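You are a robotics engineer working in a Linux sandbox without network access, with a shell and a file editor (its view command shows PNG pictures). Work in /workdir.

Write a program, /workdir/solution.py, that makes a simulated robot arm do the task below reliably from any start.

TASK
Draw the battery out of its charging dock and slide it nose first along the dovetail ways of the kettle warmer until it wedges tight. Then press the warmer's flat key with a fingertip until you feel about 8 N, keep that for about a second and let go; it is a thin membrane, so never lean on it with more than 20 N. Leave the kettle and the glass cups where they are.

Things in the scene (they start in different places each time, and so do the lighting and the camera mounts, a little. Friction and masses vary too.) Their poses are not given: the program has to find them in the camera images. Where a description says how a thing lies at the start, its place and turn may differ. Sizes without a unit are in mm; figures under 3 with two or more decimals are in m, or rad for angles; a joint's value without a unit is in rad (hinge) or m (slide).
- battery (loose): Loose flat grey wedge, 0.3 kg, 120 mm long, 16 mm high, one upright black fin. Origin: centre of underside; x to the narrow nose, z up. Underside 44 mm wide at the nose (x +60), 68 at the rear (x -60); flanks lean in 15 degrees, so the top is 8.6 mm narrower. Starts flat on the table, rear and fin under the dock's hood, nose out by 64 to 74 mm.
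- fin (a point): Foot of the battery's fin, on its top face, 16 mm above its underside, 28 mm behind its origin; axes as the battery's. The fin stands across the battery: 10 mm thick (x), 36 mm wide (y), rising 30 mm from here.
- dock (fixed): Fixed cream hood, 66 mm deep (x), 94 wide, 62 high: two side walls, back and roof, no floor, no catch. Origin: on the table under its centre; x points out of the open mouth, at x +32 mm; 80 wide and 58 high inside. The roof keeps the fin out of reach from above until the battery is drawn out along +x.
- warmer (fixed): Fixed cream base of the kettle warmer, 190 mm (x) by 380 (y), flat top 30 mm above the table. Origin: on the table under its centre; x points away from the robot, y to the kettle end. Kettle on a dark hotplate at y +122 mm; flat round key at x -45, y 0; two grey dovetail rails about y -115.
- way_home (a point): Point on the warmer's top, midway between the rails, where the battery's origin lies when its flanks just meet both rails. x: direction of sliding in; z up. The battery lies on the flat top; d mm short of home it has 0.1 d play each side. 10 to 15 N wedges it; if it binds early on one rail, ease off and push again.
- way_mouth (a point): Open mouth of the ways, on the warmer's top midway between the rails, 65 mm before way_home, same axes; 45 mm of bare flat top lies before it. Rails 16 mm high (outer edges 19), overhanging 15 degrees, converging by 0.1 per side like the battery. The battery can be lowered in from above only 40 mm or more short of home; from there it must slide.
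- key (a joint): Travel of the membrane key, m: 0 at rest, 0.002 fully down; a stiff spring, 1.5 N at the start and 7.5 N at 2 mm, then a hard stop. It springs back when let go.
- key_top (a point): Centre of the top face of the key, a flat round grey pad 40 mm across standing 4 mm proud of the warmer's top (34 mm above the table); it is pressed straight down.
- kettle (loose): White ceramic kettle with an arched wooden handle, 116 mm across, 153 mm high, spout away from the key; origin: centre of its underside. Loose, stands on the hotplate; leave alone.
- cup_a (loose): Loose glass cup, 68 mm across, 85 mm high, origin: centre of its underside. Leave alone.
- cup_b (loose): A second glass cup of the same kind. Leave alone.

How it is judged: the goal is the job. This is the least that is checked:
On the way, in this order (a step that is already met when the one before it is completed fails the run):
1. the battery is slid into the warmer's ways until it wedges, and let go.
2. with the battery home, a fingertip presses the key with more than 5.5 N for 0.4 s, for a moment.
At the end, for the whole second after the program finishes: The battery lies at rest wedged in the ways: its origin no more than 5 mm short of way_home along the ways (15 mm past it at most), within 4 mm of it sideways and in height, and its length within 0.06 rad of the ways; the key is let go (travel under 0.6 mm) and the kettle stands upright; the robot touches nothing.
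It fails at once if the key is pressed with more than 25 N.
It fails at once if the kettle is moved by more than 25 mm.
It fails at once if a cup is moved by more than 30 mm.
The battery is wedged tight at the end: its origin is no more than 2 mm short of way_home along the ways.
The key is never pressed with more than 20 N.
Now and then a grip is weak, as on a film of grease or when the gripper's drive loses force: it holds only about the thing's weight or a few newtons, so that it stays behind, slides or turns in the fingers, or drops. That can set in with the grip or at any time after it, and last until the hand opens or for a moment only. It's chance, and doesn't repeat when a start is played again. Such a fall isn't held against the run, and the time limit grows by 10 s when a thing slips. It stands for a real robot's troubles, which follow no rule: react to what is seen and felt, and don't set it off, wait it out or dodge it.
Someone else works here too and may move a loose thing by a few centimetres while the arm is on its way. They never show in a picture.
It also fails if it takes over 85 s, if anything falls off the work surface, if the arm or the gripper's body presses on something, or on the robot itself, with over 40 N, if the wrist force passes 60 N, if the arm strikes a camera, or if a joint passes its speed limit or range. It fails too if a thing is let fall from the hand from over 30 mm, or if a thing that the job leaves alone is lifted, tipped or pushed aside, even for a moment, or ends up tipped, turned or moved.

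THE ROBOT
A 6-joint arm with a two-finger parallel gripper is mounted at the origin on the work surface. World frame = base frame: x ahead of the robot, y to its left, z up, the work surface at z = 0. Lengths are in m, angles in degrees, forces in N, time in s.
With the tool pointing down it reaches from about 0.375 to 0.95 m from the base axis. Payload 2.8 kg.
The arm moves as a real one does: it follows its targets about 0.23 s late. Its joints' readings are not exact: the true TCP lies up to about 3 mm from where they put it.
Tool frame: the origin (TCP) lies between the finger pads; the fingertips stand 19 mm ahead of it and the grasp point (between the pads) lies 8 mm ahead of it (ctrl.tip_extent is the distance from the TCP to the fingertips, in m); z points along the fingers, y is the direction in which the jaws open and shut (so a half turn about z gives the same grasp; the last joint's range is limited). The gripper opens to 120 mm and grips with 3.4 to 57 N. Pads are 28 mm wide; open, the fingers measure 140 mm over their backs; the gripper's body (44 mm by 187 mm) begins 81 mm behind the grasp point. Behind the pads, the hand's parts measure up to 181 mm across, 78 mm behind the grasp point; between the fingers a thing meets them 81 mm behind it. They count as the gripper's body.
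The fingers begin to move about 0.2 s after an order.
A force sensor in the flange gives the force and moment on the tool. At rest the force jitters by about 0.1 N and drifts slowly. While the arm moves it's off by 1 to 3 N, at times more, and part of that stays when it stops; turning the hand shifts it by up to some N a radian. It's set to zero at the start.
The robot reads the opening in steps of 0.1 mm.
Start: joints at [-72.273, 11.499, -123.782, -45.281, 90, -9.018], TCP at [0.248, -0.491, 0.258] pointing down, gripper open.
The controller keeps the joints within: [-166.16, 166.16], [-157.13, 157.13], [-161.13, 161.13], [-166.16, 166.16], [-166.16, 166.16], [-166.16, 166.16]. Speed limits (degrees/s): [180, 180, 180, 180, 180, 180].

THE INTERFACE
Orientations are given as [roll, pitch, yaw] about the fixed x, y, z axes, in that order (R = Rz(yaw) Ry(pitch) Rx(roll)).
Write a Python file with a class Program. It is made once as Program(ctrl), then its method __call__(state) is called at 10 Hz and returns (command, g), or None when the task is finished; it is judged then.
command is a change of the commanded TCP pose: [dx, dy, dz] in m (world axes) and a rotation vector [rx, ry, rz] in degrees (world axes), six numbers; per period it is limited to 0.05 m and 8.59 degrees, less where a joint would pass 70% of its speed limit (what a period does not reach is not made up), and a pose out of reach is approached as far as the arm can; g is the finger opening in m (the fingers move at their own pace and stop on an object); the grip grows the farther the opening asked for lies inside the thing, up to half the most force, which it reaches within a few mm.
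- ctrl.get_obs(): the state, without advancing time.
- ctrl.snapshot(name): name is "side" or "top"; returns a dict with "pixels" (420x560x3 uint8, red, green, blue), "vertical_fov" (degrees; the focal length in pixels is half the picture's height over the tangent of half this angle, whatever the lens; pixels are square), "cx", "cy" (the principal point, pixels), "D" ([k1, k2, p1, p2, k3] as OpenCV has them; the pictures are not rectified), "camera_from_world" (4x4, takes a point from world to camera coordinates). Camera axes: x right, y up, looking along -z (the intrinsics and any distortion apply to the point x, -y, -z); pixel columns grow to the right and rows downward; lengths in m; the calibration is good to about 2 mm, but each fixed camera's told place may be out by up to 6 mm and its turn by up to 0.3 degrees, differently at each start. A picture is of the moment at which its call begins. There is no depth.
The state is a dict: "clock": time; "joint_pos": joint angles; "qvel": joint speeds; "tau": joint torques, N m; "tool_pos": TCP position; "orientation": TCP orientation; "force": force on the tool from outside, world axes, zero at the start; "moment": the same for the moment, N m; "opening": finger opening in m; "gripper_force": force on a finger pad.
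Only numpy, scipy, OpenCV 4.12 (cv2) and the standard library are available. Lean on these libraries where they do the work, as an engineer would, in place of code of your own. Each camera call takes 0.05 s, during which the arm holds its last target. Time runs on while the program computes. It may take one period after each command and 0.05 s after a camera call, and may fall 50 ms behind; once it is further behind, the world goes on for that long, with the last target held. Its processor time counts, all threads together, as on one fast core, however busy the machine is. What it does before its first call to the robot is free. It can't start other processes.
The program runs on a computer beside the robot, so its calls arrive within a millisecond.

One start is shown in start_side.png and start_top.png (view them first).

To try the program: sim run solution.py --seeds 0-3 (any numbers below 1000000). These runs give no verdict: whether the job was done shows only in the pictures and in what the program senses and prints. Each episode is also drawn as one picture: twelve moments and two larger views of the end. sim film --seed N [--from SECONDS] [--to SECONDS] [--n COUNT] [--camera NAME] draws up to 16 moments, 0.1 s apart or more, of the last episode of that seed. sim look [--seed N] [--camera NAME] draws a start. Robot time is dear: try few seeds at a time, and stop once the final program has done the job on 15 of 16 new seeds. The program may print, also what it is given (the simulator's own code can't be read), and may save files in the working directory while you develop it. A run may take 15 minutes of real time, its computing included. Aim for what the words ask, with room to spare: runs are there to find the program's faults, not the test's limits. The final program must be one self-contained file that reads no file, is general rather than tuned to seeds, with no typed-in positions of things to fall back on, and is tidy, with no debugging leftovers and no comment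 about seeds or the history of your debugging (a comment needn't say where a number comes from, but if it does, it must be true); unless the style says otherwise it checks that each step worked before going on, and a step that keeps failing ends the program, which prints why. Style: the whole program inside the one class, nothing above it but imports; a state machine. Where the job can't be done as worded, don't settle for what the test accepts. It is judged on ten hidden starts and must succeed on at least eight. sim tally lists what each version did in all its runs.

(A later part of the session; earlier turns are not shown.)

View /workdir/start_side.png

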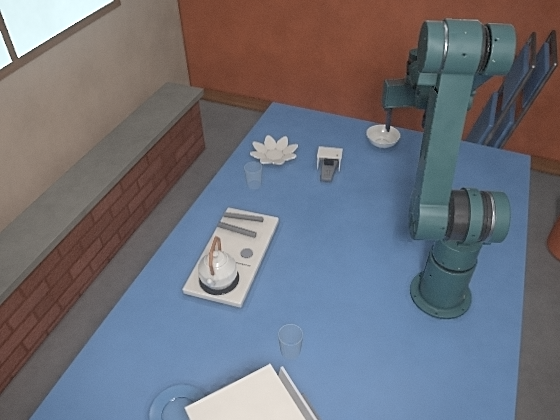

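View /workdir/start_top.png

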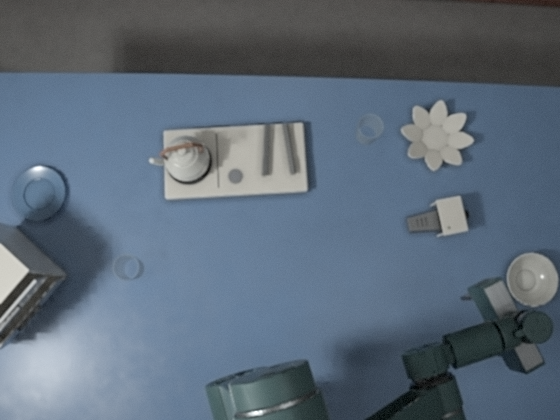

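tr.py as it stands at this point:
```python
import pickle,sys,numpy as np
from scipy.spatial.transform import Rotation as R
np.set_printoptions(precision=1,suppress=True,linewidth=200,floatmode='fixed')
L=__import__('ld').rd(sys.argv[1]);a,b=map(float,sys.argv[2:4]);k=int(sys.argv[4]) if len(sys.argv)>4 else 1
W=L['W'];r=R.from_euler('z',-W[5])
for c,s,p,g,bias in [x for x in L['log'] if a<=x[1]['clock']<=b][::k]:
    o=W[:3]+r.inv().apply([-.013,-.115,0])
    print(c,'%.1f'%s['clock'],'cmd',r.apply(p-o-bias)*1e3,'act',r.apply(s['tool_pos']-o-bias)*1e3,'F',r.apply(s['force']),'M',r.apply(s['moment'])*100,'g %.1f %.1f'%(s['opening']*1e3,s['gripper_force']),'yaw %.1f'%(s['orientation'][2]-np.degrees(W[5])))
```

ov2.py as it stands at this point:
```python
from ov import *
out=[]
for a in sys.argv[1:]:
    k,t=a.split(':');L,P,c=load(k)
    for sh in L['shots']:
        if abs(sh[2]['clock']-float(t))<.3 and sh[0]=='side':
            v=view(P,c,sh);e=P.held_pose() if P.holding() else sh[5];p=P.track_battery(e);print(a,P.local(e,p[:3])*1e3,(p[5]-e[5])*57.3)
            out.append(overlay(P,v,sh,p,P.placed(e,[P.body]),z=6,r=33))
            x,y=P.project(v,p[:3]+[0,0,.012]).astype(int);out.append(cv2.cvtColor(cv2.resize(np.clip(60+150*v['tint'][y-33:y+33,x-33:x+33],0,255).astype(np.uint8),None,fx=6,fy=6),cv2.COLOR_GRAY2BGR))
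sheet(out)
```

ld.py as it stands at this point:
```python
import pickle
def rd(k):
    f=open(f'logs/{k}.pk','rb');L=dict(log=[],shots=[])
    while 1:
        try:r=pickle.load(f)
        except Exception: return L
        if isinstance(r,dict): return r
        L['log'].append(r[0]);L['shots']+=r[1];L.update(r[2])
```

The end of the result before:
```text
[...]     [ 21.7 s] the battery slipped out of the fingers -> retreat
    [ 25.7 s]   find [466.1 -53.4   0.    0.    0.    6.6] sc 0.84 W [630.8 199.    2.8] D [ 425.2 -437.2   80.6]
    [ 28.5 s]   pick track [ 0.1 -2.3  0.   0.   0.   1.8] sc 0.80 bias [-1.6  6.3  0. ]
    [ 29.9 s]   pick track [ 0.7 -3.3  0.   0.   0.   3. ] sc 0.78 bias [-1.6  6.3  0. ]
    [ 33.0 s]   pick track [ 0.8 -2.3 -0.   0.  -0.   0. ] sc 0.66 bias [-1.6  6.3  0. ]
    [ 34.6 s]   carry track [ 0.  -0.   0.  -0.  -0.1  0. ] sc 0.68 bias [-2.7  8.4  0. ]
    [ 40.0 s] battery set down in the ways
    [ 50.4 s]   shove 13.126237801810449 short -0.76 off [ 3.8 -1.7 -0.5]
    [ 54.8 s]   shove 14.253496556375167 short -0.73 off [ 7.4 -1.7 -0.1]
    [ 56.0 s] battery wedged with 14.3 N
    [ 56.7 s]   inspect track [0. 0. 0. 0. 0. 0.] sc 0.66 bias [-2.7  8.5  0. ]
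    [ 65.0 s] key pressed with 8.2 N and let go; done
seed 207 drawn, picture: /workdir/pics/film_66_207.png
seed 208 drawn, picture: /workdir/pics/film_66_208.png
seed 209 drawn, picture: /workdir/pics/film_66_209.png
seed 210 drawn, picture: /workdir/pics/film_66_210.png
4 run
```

```bash
cd /workdir; python3 tr.py 20581848 32.8 35.6; echo; python3 tr.py 20581848 51.5 53.2; echo;  python3 tr.py 20581848 69.3 70.5; echo; python3 tr.py 20581842 23 27.4 2; cat injC.py
```

```bash
cd /workdir; sim film --seed 207 --from 33.5 --to 35 --n 4 --camera side; python3 ov2.py 20581848:31.4 20581848:49.2; ls pics | tail -3
```

```text
carry 32.8 cmd [-86.0   0.0 104.0] act [-87.3  -2.5 104.9] F [-0.7 -1.5 -2.5] M [-1.5  7.3 -0.1] g 9.9 28.5 yaw -90.0
carry 32.9 cmd [-86.0   0.0 104.0] act [-86.6  -1.4 104.5] F [-1.1 -1.5 -2.1] M [-2.9  8.3 -0.1] g 9.9 28.5 yaw -90.0
carry 33.0 cmd [-86.0   0.0 104.0] act [-86.2  -0.9 104.3] F [-1.1 -1.6 -2.0] M [-3.1  8.0 -0.3] g 9.9 28.5 yaw -90.0
carry 33.1 cmd [-86.0   0.0 104.0] act [-86.0  -0.6 104.3] F [-1.2 -1.5 -2.5] M [-3.1  8.7 -0.1] g 9.9 28.5 yaw -90.0
lower 33.2 cmd [-86.0   0.0 100.3] act [-85.9  -0.4 104.2] F [-1.0 -1.6 -2.2] M [-3.1  8.9 -0.5] g 9.9 28.5 yaw -90.0
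lower 33.3 cmd [-86.0   0.0  96.5] act [-85.8  -0.3 104.2] F [-1.1 -1.4 -2.0] M [-3.4  9.2 -0.3] g 9.9 28.5 yaw -90.0
lower 33.4 cmd [-86.0   0.0  92.8] act [-86.3  -0.1 102.4] F [-0.1 -0.3 -2.0] M [-1.9  5.3  0.2] g 9.9 28.5 yaw -90.0
lower 33.5 cmd [-86.0   0.0  91.5] act [-87.6   0.3  98.6] F [-0.9 -0.9 -2.1] M [-0.1 11.3 -0.5] g 9.9 28.5 yaw -90.0
lower 33.6 cmd [-86.0   0.0  90.1] act [-86.7   0.0  96.2] F [-0.5 -0.6 -1.9] M [-2.8  3.4  0.0] g 9.9 28.5 yaw -90.0
lower 33.7 cmd [-86.0   0.0  88.8] act [-86.9   0.1  93.3] F [-0.7 -0.7 -2.4] M [-2.1  8.6 -0.4] g 9.9 28.5 yaw -90.0
lower 33.8 cmd [-86.0   0.0  87.5] act [-86.1  -0.1  91.9] F [-0.6 -0.8 -1.9] M [-1.5  4.9  0.1] g 9.9 28.5 yaw -90.0
lower 33.9 cmd [-86.0   0.0  86.2] act [-85.7  -0.2  90.7] F [-0.6 -1.2 -1.3] M [-2.2  5.4 -0.7] g 9.9 28.5 yaw -90.0
lower 34.0 cmd [-86.0   0.0  84.9] act [-85.8  -0.2  89.3] F [-0.8 -1.7 -1.1] M [-1.7  6.9  0.0] g 9.9 28.5 yaw -90.0
lower 34.1 cmd [-86.0   0.0  83.6] act [-85.8  -0.2  88.0] F [-0.7 -1.1 -1.9] M [-2.2  8.8  0.1] g 9.9 28.5 yaw -90.0
lower 34.2 cmd [-86.0   0.0  82.3] act [-85.7  -0.3  86.9] F [-1.1 -1.3  0.0] M [-4.2  7.1 -0.5] g 9.9 28.4 yaw -90.0
lower 34.3 cmd [-84.8  -0.7  86.4] act [-84.8  -0.7  86.4] F [-1.6 -2.0  2.7] M [-11.4   5.5  -2.8] g 9.9 28.4 yaw -90.0
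lower 34.4 cmd [-84.9  -0.6  89.0] act [-84.1  -1.0  85.8] F [-2.8 -2.5  6.2] M [-16.3   5.9  -3.7] g 10.0 28.5 yaw -90.0
lower 34.5 cmd [-85.4  -0.3  95.2] act [-83.7  -1.2  85.9] F [-2.4 -3.0  4.3] M [-23.0   9.0  -5.4] g 9.9 28.5 yaw -90.0
lower 34.6 cmd [-85.8  -0.1 101.4] act [-83.6  -1.2  85.9] F [-1.0 -2.8  3.6] M [-28.8 -20.8  -8.9] g 10.0 28.5 yaw -90.0
lower 34.7 cmd [-86.0   0.0 104.0] act [-85.4  -0.4  87.2] F [-0.9 -1.0 -1.9] M [-6.7  3.5 -1.9] g 9.9 28.4 yaw -90.0
carry 34.8 cmd [-88.4  -3.3 104.0] act [-85.1  -0.5  92.9] F [-1.0 -1.4 -2.9] M [-6.5  8.6 -0.5] g 9.9 28.5 yaw -90.0
carry 34.9 cmd [-95.5 -12.9 104.0] act [-83.8  -0.7  99.5] F [-1.2 -0.7 -3.1] M [-1.9 10.2  0.0] g 9.9 28.5 yaw -90.0
carry 35.0 cmd [-106.6  -27.8  104.0] act [-83.4  -0.8 103.5] F [-0.4 -0.8 -2.1] M [-4.8 -1.5 -1.0] g 9.9 28.5 yaw -90.0
carry 35.1 cmd [-120.5  -46.6  104.0] act [-88.2  -3.1 103.8] F [-0.6 -0.3 -2.3] M [7.6 2.6 0.5] g 9.9 28.5 yaw -89.7
carry 35.2 cmd [-136.0  -67.5  104.0] act [-97.4 -12.4 102.3] F [-1.5 -1.0 -3.4] M [ 8.0  6.9 -0.3] g 9.9 28.5 yaw -89.7
carry 35.3 cmd [-151.5  -88.4  104.0] act [-107.1  -27.4  103.0] F [ 0.8 -0.7 -3.4] M [-0.1  1.0 -0.7] g 9.9 28.5 yaw -89.8
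carry 35.4 cmd [-165.4 -107.2  104.0] act [-119.5  -45.1  103.2] F [ 0.2 -0.2 -3.9] M [0.7 6.1 0.6] g 9.9 28.5 yaw -89.9
carry 35.5 cmd [-176.5 -122.1  104.0] act [-133.5  -64.5  103.2] F [-0.9 -0.5 -2.5] M [-1.9  7.0 -0.1] g 9.9 28.5 yaw -89.9

lower 51.6 cmd [-86.0   0.0  87.6] act [-86.1  -0.1  92.0] F [-0.7 -0.9 -1.9] M [-0.8  6.2  0.6] g 9.9 28.5 yaw -90.0
lower 51.7 cmd [-86.0   0.0  86.3] act [-85.7  -0.2  90.8] F [-0.8 -1.2 -2.0] M [-2.6  6.8 -0.2] g 9.9 28.5 yaw -90.0
lower 51.8 cmd [-86.0   0.0  85.0] act [-85.8  -0.2  89.3] F [-0.7 -1.4 -2.5] M [-4.0  8.3 -0.6] g 9.9 28.5 yaw -90.0
lower 51.9 cmd [-86.0   0.0  83.6] act [-85.8  -0.2  88.0] F [-0.9 -1.3 -1.5] M [-2.3  7.5 -0.7] g 9.9 28.5 yaw -90.0
lower 52.0 cmd [-86.0   0.0  82.3] act [-85.9  -0.2  86.6] F [-1.0 -1.2 -1.8] M [-2.2  7.6  1.0] g 9.9 28.5 yaw -90.0
lower 52.1 cmd [-86.0   0.0  81.0] act [-85.4  -0.4  85.9] F [-1.3 -1.5 -0.0] M [-6.8  6.2 -1.5] g 9.9 28.5 yaw -90.0
lower 52.2 cmd [-84.5  -0.8  85.4] act [-84.5  -0.8  85.4] F [-2.1 -1.9  3.2] M [-11.9   3.4  -2.8] g 9.9 28.5 yaw -90.0
lower 52.3 cmd [-84.7  -0.7  88.1] act [-84.4  -1.1  84.2] F [ 0.1 -3.5 -1.3] M [-39.9  -7.9  -4.1] g 9.9 28.5 yaw -90.0
lower 52.4 cmd [-85.2  -0.4  94.7] act [-85.6  -0.6  82.8] F [-2.0 -1.7 -3.5] M [-26.9  27.8  -9.9] g 9.9 28.5 yaw -90.0
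lower 52.5 cmd [-85.8  -0.1 101.3] act [-85.2  -0.7  82.9] F [-0.5 -1.9 -2.9] M [-27.9   2.1  -9.5] g 9.9 28.5 yaw -90.0
lower 52.6 cmd [-86.0   0.0 104.0] act [-86.2  -1.0  85.7] F [-1.0 -3.4 -4.3] M [-56.6  24.9 -17.2] g 9.9 28.5 yaw -90.1
carry 52.7 cmd [-88.4  -3.3 104.0] act [-84.2  -0.0  93.5] F [-0.7  0.9 -2.0] M [14.0  5.4  0.6] g 9.9 28.5 yaw -90.0
carry 52.8 cmd [-95.5 -12.9 104.0] act [-83.3  -0.7  99.9] F [-1.7 -0.2 -2.0] M [-3.5  7.8  0.2] g 9.9 28.5 yaw -90.0
carry 52.9 cmd [-106.6  -27.8  104.0] act [-82.9  -1.1 103.9] F [-0.8 -1.6 -2.1] M [-10.4   0.5  -0.3] g 9.9 28.5 yaw -89.9
carry 53.0 cmd [-120.5  -46.6  104.0] act [-87.7  -3.1 104.2] F [ 1.1 -0.1 -3.0] M [ 6.1  2.1 -0.2] g 9.9 28.5 yaw -89.7
carry 53.1 cmd [-136.0  -67.5  104.0] act [-97.1 -12.2 102.5] F [ 0.3  0.2 -3.0] M [ 9.1  7.4 -0.0] g 9.9 28.5 yaw -89.7
carry 53.2 cmd [-151.5  -88.4  104.0] act [-107.0  -27.3  103.0] F [ 0.9 -1.8 -3.4] M [-2.0  1.5 -1.1] g 9.9 28.5 yaw -89.8

lower 69.3 cmd [-86.0   0.0  87.6] act [-86.1   0.0  91.9] F [-0.3 -1.2 -2.0] M [-1.5  5.2 -0.6] g 9.9 28.5 yaw -90.0
lower 69.4 cmd [-86.0   0.0  86.3] act [-85.7  -0.1  90.8] F [-0.6 -1.2 -1.6] M [-2.7  6.4 -0.2] g 9.9 28.5 yaw -90.0
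lower 69.5 cmd [-86.0   0.0  84.9] act [-85.7  -0.1  89.3] F [-0.2 -1.6 -1.8] M [-3.6  7.7 -0.7] g 9.9 28.5 yaw -90.0
lower 69.6 cmd [-86.0   0.0  83.6] act [-85.8  -0.1  88.0] F [-0.4 -1.0 -1.7] M [-2.2  7.9  0.2] g 9.9 28.5 yaw -90.0
lower 69.7 cmd [-86.0   0.0  82.3] act [-85.9  -0.0  86.6] F [-0.2 -1.1 -1.8] M [-2.0  7.3 -0.4] g 9.9 28.5 yaw -90.0
lower 69.8 cmd [-86.0   0.0  81.0] act [-85.4  -0.4  85.9] F [-1.5 -1.6 -0.1] M [-6.8  6.4 -1.7] g 9.9 28.5 yaw -90.0
lower 69.9 cmd [-84.5  -0.8  85.3] act [-84.5  -0.8  85.3] F [-2.4 -2.1  3.5] M [-13.8   2.0  -3.9] g 9.9 28.5 yaw -90.0
lower 70.0 cmd [-84.7  -0.7  88.1] act [-84.7  -0.9  83.8] F [-0.9 -2.3 -2.7] M [-26.5   8.2  -9.9] g 9.9 28.5 yaw -90.1
lower 70.1 cmd [-85.2  -0.4  94.7] act [-85.5  -0.7  82.9] F [-1.4 -1.7 -3.0] M [-27.0  18.3  -8.1] g 9.9 28.5 yaw -90.0
lower 70.2 cmd [-85.8  -0.1 101.3] act [-85.3  -0.7  82.8] F [ 0.1 -1.8 -1.9] M [-22.5   1.5  -8.0] g 9.9 28.5 yaw -90.0
lower 70.3 cmd [-86.0   0.0 104.0] act [-86.1  -1.0  85.8] F [-0.6 -2.8 -3.8] M [-53.1  25.2 -15.4] g 9.9 28.5 yaw -90.1
lower 70.4 cmd [-86.0   0.0 104.0] act [-84.2  -0.3  93.6] F [-0.4  0.3 -2.3] M [17.3  5.5  1.7] g 9.9 28.5 yaw -90.0

carry 23.1 cmd [-86.0   0.0 104.0] act [-109.6  -33.3  107.3] F [-1.0 -0.4 -1.5] M [6.1 4.1 1.2] g 9.9 28.5 yaw -89.9
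carry 23.2 cmd [-86.0   0.0 104.0] act [-92.3  -8.6 106.2] F [-0.8 -0.3 -2.4] M [7.3 2.6 1.0] g 9.9 28.5 yaw -89.9
carry 23.4 cmd [-86.0   0.0 104.0] act [-87.5  -1.5 104.4] F [-1.0 -0.2 -2.6] M [1.9 6.2 1.2] g 9.9 28.5 yaw -90.0
carry 23.6 cmd [-86.0   0.0 104.0] act [-86.4  -0.2 103.9] F [-0.8 -0.4 -2.3] M [0.9 7.7 0.8] g 9.9 28.5 yaw -90.0
lower 23.9 cmd [-86.0   0.0 100.4] act [-86.1   0.2 103.9] F [-1.1 -0.4 -2.4] M [1.3 6.9 1.4] g 9.9 28.5 yaw -90.0
lower 24.1 cmd [-86.0   0.0  93.1] act [-86.4   0.5 102.2] F [-0.0 -0.5 -2.5] M [-0.3  5.0  0.3] g 9.9 28.5 yaw -90.0
lower 24.2 cmd [-86.0   0.0  90.5] act [-87.0   0.7  96.0] F [-0.5 -0.7 -2.4] M [-1.3  2.5  0.4] g 9.9 28.5 yaw -90.0
lower 24.4 cmd [-86.0   0.0  87.9] act [-86.6   0.6  91.7] F [-1.1 -0.1 -2.3] M [0.6 8.9 0.6] g 9.9 28.5 yaw -90.0
lower 24.6 cmd [-86.0   0.0  85.3] act [-86.0   0.4  89.3] F [-0.5 -0.1 -2.0] M [ 0.6  9.3 -0.2] g 9.9 28.5 yaw -90.0
lower 24.9 cmd [-86.0   0.0  82.6] act [-86.1   0.4  86.6] F [-0.7 -0.2 -2.3] M [ 0.2  8.0 -0.0] g 9.9 28.5 yaw -90.0
lower 25.1 cmd [-86.0   0.0  80.0] act [-86.3   0.4  83.9] F [-0.4 -0.2 -2.2] M [1.9 8.7 0.2] g 9.9 28.5 yaw -90.0
lower 25.2 cmd [-86.0   0.0  77.4] act [-85.8   0.2  81.5] F [-1.2 -0.3 -2.3] M [0.4 8.4 0.3] g 9.9 28.5 yaw -90.0
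lower 25.4 cmd [-86.0   0.0  74.8] act [-86.1   0.3  78.7] F [-0.7  0.3 -2.6] M [0.0 7.1 0.1] g 9.9 28.5 yaw -90.0
lower 25.6 cmd [-86.0   0.0  72.1] act [-85.9   0.2  76.2] F [-0.4 -0.2 -1.9] M [-0.1  7.1 -0.1] g 9.9 28.5 yaw -90.0
lower 25.9 cmd [-86.0   0.0  71.4] act [-86.0   0.2  73.5] F [-0.2 -0.1 -1.5] M [-0.2  8.9 -0.5] g 9.9 28.5 yaw -90.0
lower 26.1 cmd [-86.0   0.0  70.6] act [-86.0   0.3  71.9] F [-0.8  0.2 -2.1] M [0.7 8.3 0.4] g 9.9 28.5 yaw -90.0
lower 26.2 cmd [-86.0   0.0  69.8] act [-86.0   0.2  71.0] F [-0.7  0.3 -1.9] M [0.5 7.6 0.5] g 9.9 28.5 yaw -90.0
lower 26.4 cmd [-86.0   0.0  69.0] act [-86.0   0.3  70.1] F [-0.5  0.5 -2.2] M [0.5 7.7 0.1] g 9.9 28.5 yaw -90.0
lower 26.6 cmd [-85.9   0.2  70.0] act [-85.8   0.2  69.9] F [-4.6  0.5  4.8] M [25.5 96.9 10.6] g 9.9 28.5 yaw -90.0
lower 26.9 cmd [-85.9   0.2  70.0] act [-85.8   0.2  69.9] F [-5.2  0.2  5.4] M [ 23.9 106.2  10.9] g 9.9 28.5 yaw -90.0
lower 27.1 cmd [-85.9   0.2  70.0] act [-84.9   0.5  70.3] F [-0.4 -0.3  0.7] M [0.2 2.6 0.2] g 15.9 0.0 yaw -90.0
lower 27.2 cmd [-85.9   0.2  70.0] act [-84.8   0.4  70.4] F [-0.1  0.0  0.7] M [-0.5  0.1 -0.5] g 16.0 0.0 yaw -90.0
_P = Program
class Program(_P):
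    def refine_bias(s, tol, w):
        r = super().refine_bias(tol, w)
        if s.cur == 'carry' and s.visits['carry'] == 1: s.bias[1] += 0.009
        return r
```

```text
picture: /workdir/pics/part_0_207.png
20581848:31.4 [2.  5.7 0. ] 0.0
20581848:31.4 [2.2 5.7 0. ] 0.0
20581848:49.2 [-0.5  3.4  0. ] 0.0
20581848:49.2 [-0.4  3.6  0. ] 0.0
m.png
m2.png
part_0_207.png
```

```bash
cd /workdir; cat cup.py; python3 cup.py 2>&1 | tail -42
```

```text
from off import *
for i in range(36):
    P,c=start(pickle.load(open(f'data/s{i}.pkl','rb')));v=P.look('top');b=P.find_battery([v,P.look('side')],P.battery)
    t=np.clip(v['tint'],0,.5);t[v['tint']>.5]=-.5;a=np.radians(np.arange(0,360,20));ring=lambda r,z:np.c_[r*np.cos(a),r*np.sin(a),a*0+z]
    s,cp=P.search(v,[(t,ring(.024,.04),1),(-np.abs(v['tint']),ring(.052,.04),1)],(.72,-.25,0),(.09,.13),[0],.002)
    d=lambda pts:np.linalg.norm(np.array(pts)[:,:2]-cp[:2],axis=1).min()*1e3-34
    pull=P.draw_distance(b,.021)*P.heading(P.dock);fing=[]
    for k in np.linspace(0,1,8):
        w=.055 if k==0 else .047 if k==1 else .034
        fing+=list(P.place(b,[[x,s_*w,0] for x in(.019,.047) for s_ in(-1,1)])+k*pull)
    b2=b.copy();b2[:3]+=pull
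    entry=P.offset(P.warmer,P.HOME+[-P.ENTRY,0,0])
    for back in np.linspace(.1,0,11):
        st=P.offset(entry,[-back,-.135,0])
        if np.hypot(*P.place(st,P.FIN_GRIP)[:2])>.39:break
    sw=[]
    for p,q in((b2,st),(st,entry)):
      for k in np.linspace(0,1,20):
        f=(1-k)*P.place(p,P.FIN_GRIP)+k*P.place(q,P.FIN_GRIP);y=p[5]+k*P.wrap(q[5]-p[5])
        sw+=list(P.place(np.r_[f,0,0,y],P.body+[.028,0,0]))
    W=P.local(P.warmer,P.place(b2,P.body[:4]));gap=np.max(np.abs(W[:,:2])-[.095,.19],axis=1).min()*1e3
    D=P.local(P.dock,P.place(st,P.body[:4]));gd=np.max(np.abs(D[:,:2])-[.034,.047],axis=1).min()*1e3
    print(i,'%.2f'%s,cp[:2]*1e3,'fingers %.0f carry %.0f nose-warmer %.0f stage-dock %.0f r %.0f %.0f'%(d(fing),d(sw),gap,gd,np.hypot(*P.place(b2,P.NOSE_GRIP)[:2])*1e3,np.hypot(*P.place(entry,P.FIN_GRIP)[:2])*1e3))
0 0.21 [ 724. -254.] fingers 44 carry 67 nose-warmer 180 stage-dock 202 r 641 512
1 0.00 [ 690. -254.] fingers 91 carry 112 nose-warmer 187 stage-dock 243 r 551 430
2 0.07 [ 744. -224.] fingers 73 carry 99 nose-warmer 99 stage-dock 151 r 625 502
3 0.16 [ 734. -268.] fingers 209 carry 226 nose-warmer 151 stage-dock 203 r 473 436
4 0.10 [ 710. -236.] fingers 151 carry 159 nose-warmer 248 stage-dock 309 r 570 526
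5 0.11 [ 732. -260.] fingers 139 carry 158 nose-warmer 239 stage-dock 217 r 565 498
6 0.16 [ 722. -228.] fingers 209 carry 227 nose-warmer 255 stage-dock 240 r 492 472
7 0.17 [ 710. -262.] fingers 61 carry 65 nose-warmer 320 stage-dock 312 r 672 417
8 0.20 [ 734. -300.] fingers 208 carry 211 nose-warmer 225 stage-dock 192 r 552 491
9 0.12 [ 686. -262.] fingers 71 carry 38 nose-warmer 327 stage-dock 242 r 700 475
10 0.07 [ 666. -254.] fingers 117 carry 119 nose-warmer 161 stage-dock 160 r 582 473
11 0.17 [ 760. -286.] fingers 269 carry 286 nose-warmer 87 stage-dock 142 r 435 398
12 0.13 [ 750. -258.] fingers 132 carry 142 nose-warmer 85 stage-dock 139 r 533 561
13 0.12 [ 696. -288.] fingers 100 carry 122 nose-warmer 143 stage-dock 201 r 543 562
14 0.17 [ 706. -262.] fingers 163 carry 175 nose-warmer 232 stage-dock 221 r 512 587
15 0.01 [ 668. -238.] fingers 102 carry 124 nose-warmer 146 stage-dock 192 r 545 482
16 0.19 [ 732. -280.] fingers 116 carry 135 nose-warmer 63 stage-dock 119 r 562 435
17 -0.00 [ 746. -292.] fingers 231 carry 235 nose-warmer 51 stage-dock 64 r 453 496
18 0.11 [ 694. -244.] fingers 62 carry 74 nose-warmer 196 stage-dock 203 r 636 505
19 0.03 [ 768. -260.] fingers 214 carry 184 nose-warmer 109 stage-dock 74 r 483 567
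20 0.10 [ 690. -276.] fingers 110 carry 132 nose-warmer 158 stage-dock 196 r 542 562
21 0.05 [ 738. -262.] fingers 223 carry 240 nose-warmer 41 stage-dock 42 r 486 444
22 0.15 [ 752. -302.] fingers 57 carry 72 nose-warmer 73 stage-dock 141 r 629 547
23 0.05 [ 700. -220.] fingers 98 carry 64 nose-warmer 97 stage-dock 122 r 619 572
24 0.06 [ 728. -264.] fingers 163 carry 129 nose-warmer 226 stage-dock 228 r 643 572
25 0.09 [ 718. -244.] fingers 20 carry 52 nose-warmer 111 stage-dock 146 r 645 592
26 0.21 [ 680. -238.] fingers 239 carry 253 nose-warmer 192 stage-dock 243 r 397 398
27 0.16 [ 708. -264.] fingers 250 carry 65 nose-warmer 190 stage-dock 112 r 480 594
28 0.17 [ 726. -244.] fingers 275 carry 200 nose-warmer 152 stage-dock 196 r 424 542
29 0.05 [ 750. -244.] fingers 188 carry 140 nose-warmer 143 stage-dock 121 r 645 538
30 0.10 [ 698. -298.] fingers 128 carry 142 nose-warmer 339 stage-dock 342 r 591 517
31 0.11 [ 700. -274.] fingers 135 carry 121 nose-warmer 297 stage-dock 223 r 659 426
32 0.06 [ 698. -272.] fingers 167 carry 191 nose-warmer 212 stage-dock 269 r 520 510
33 0.15 [ 748. -256.] fingers 244 carry 251 nose-warmer 292 stage-dock 331 r 498 473
34 0.18 [ 680. -236.] fingers 198 carry 187 nose-warmer 177 stage-dock 202 r 485 455
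35 0.12 [ 732. -244.] fingers 182 carry 199 nose-warmer 313 stage-dock 355 r 543 437
```

```bash
cd /workdir; python3 -c "
import ld,numpy as np
L=ld.rd(20581848)
r=sorted([(np.linalg.norm(s['force']),s['clock'],c) for c,s,*_ in L['log']])[::-1][:8];print(r)
print(L['log'][-1][1]['clock'])"; python3 tr.py 20581848 38 41.5
```

View /workdir/pics/film_66_207.png

```text
[(np.float64(43.105267585840714), 9.1667, 'draw'), (np.float64(42.819626392441506), 9.0667, 'draw'), (np.float64(41.47913543286706), 8.9667, 'draw'), (np.float64(40.63448851462962), 8.8667, 'draw'), (np.float64(37.168098926912286), 8.7667, 'draw'), (np.float64(30.310515351519864), 8.6667, 'draw'), (np.float64(18.346103686255454), 7.5667, 'draw'), (np.float64(17.57166879971077), 7.7667, 'draw')]
70.4167
put_down 38.0 cmd [-186.0 -135.0   67.8] act [-185.9 -135.1   68.4] F [-0.7 -1.0 -2.5] M [-2.0  8.2  0.4] g 9.9 28.5 yaw -90.0
put_down 38.1 cmd [-186.0 -135.0   66.9] act [-185.9 -135.2   68.2] F [-0.6 -1.1 -2.2] M [-2.3  8.2  0.7] g 9.9 28.5 yaw -90.0
put_down 38.2 cmd [-186.0 -135.0   66.0] act [-185.8 -135.2   68.2] F [-0.5 -0.8 -2.3] M [-2.6  7.7 -0.1] g 9.9 28.5 yaw -90.0
put_down 38.3 cmd [-186.0 -135.0   65.2] act [-185.7 -135.3   67.8] F [-0.9 -1.1 -2.3] M [-3.1  8.3  0.4] g 9.9 28.5 yaw -90.0
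put_down 38.4 cmd [-186.0 -135.0   64.3] act [-185.8 -135.2   67.1] F [-0.5 -1.5 -2.5] M [-2.9  7.7 -0.7] g 9.9 28.5 yaw -90.0
put_down 38.5 cmd [-186.0 -135.0   63.4] act [-185.8 -135.2   66.3] F [-0.3 -1.4 -2.5] M [-2.8  8.1 -0.9] g 9.9 28.5 yaw -90.0
put_down 38.6 cmd [-186.0 -135.0   62.5] act [-185.8 -135.2   65.5] F [-0.5 -1.1 -2.3] M [-1.7  7.5  0.3] g 9.9 28.5 yaw -90.0
put_down 38.7 cmd [-186.0 -135.0   61.6] act [-185.8 -135.2   64.6] F [-0.8 -1.3 -2.2] M [-2.2  7.8 -0.2] g 9.9 28.5 yaw -90.0
put_down 38.8 cmd [-186.0 -135.0   60.7] act [-185.8 -135.2   63.7] F [-1.0 -1.1 -2.0] M [-1.7  8.1  0.9] g 9.9 28.5 yaw -90.0
put_down 38.9 cmd [-186.0 -135.0   59.9] act [-185.8 -135.2   62.9] F [-0.7 -0.8 -2.2] M [-1.6  8.6  0.6] g 9.9 28.5 yaw -90.0
put_down 39.0 cmd [-186.0 -135.0   59.0] act [-185.8 -135.2   62.0] F [-1.1 -0.9 -2.1] M [-1.7  8.6  0.5] g 9.9 28.5 yaw -90.0
put_down 39.1 cmd [-186.0 -135.0   58.1] act [-185.8 -135.2   61.1] F [-0.8 -0.9 -2.1] M [-1.5  8.1  0.4] g 9.9 28.5 yaw -90.0
put_down 39.2 cmd [-186.0 -135.0   57.2] act [-185.8 -135.2   60.2] F [-0.9 -1.2 -1.9] M [-2.4  7.3 -0.3] g 9.9 28.5 yaw -90.0
put_down 39.3 cmd [-186.0 -135.0   56.3] act [-185.8 -135.2   59.3] F [-0.5 -1.0 -1.4] M [-1.8  6.7  0.2] g 9.9 28.5 yaw -90.0
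put_down 39.4 cmd [-186.0 -135.0   55.4] act [-185.8 -135.2   58.4] F [-0.5 -1.1 -1.4] M [-1.6  6.8  0.1] g 9.9 28.5 yaw -90.0
put_down 39.5 cmd [-186.0 -135.0   54.5] act [-185.8 -135.2   57.6] F [-0.6 -0.9 -1.9] M [-1.0  7.2 -0.3] g 9.9 28.5 yaw -90.0
put_down 39.6 cmd [-186.0 -135.0   53.7] act [-185.8 -135.2   56.7] F [-0.4 -1.8 -2.2] M [-3.5  7.4 -0.8] g 9.9 28.5 yaw -90.0
put_down 39.7 cmd [-186.0 -135.0   52.8] act [-185.8 -135.2   55.8] F [-0.3 -1.6 -2.2] M [-3.4  7.1 -0.8] g 9.9 28.5 yaw -90.0
put_down 39.8 cmd [-186.0 -135.0   51.9] act [-185.8 -135.2   54.9] F [-0.8 -1.4 -2.4] M [-3.1  8.3 -0.6] g 9.9 28.5 yaw -90.0
put_down 39.9 cmd [-186.0 -135.0   51.0] act [-185.8 -135.2   54.0] F [-0.9 -1.0 -2.1] M [-2.6  7.3 -0.1] g 9.9 28.5 yaw -90.0
put_down 40.0 cmd [-186.0 -135.0   50.1] act [-185.8 -135.2   53.1] F [-1.0 -1.3 -1.9] M [-2.7  8.4  0.5] g 9.9 28.5 yaw -90.0
put_down 40.1 cmd [-186.0 -135.0   49.2] act [-185.8 -135.2   52.3] F [-0.4 -1.3 -2.0] M [-2.6  7.4  0.2] g 9.9 28.5 yaw -90.0
put_down 40.2 cmd [-186.0 -135.0   48.4] act [-185.8 -135.2   51.4] F [-0.7 -0.8 -2.1] M [-1.5  7.4  0.0] g 9.9 28.5 yaw -90.0
put_down 40.3 cmd [-186.0 -135.0   47.5] act [-185.8 -135.2   50.5] F [-0.6 -0.9 -2.1] M [-1.8  6.7  0.3] g 9.9 28.5 yaw -90.0
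put_down 40.4 cmd [-186.0 -135.0   46.6] act [-185.8 -135.2   49.6] F [-1.0 -1.2 -2.0] M [-2.5  8.0  0.4] g 9.9 28.5 yaw -90.0
put_down 40.5 cmd [-186.0 -135.0   45.7] act [-185.8 -135.2   48.7] F [-0.9 -1.5 -2.1] M [-1.6  7.8 -0.3] g 9.9 28.5 yaw -90.0
put_down 40.6 cmd [-186.0 -135.0   44.8] act [-185.8 -135.2   47.8] F [-0.9 -1.1 -2.3] M [-2.7  7.4  1.1] g 9.9 28.5 yaw -90.0
put_down 40.7 cmd [-186.0 -135.0   43.9] act [-185.8 -135.2   46.9] F [-1.0 -1.0 -1.9] M [-1.0  8.3  0.6] g 9.9 28.5 yaw -90.0
put_down 40.8 cmd [-186.0 -135.0   43.1] act [-185.8 -135.2   46.1] F [-1.3 -1.2 -2.3] M [-2.3  8.7  0.2] g 9.9 28.5 yaw -90.0
put_down 40.9 cmd [-186.0 -135.0   42.2] act [-185.8 -135.2   45.2] F [-0.7 -1.2 -1.9] M [-1.9  7.4 -0.2] g 9.9 28.5 yaw -90.0
put_down 41.0 cmd [-186.0 -135.0   41.3] act [-185.7 -135.1   44.3] F [-0.7 -0.8 -1.7] M [-1.4  6.9 -0.4] g 9.9 28.5 yaw -90.0
put_down 41.1 cmd [-186.0 -135.0   40.4] act [-185.7 -135.1   43.4] F [-0.9 -0.6 -2.2] M [-1.1  7.2  0.3] g 9.9 28.5 yaw -90.0
put_down 41.2 cmd [-186.0 -135.0   39.5] act [-185.7 -135.1   42.5] F [-1.1 -1.0 -1.7] M [-1.4  8.2  0.6] g 9.9 28.5 yaw -90.0
put_down 41.3 cmd [-186.0 -135.0   38.6] act [-185.7 -135.1   41.6] F [-1.1 -1.1 -1.8] M [-2.4  7.6  0.1] g 9.9 28.5 yaw -90.0
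put_down 41.4 cmd [-185.6 -135.2   40.8] act [-185.6 -135.2   40.8] F [-1.6 -0.9  0.8] M [15.0 30.9  1.6] g 9.9 28.5 yaw -90.0
```

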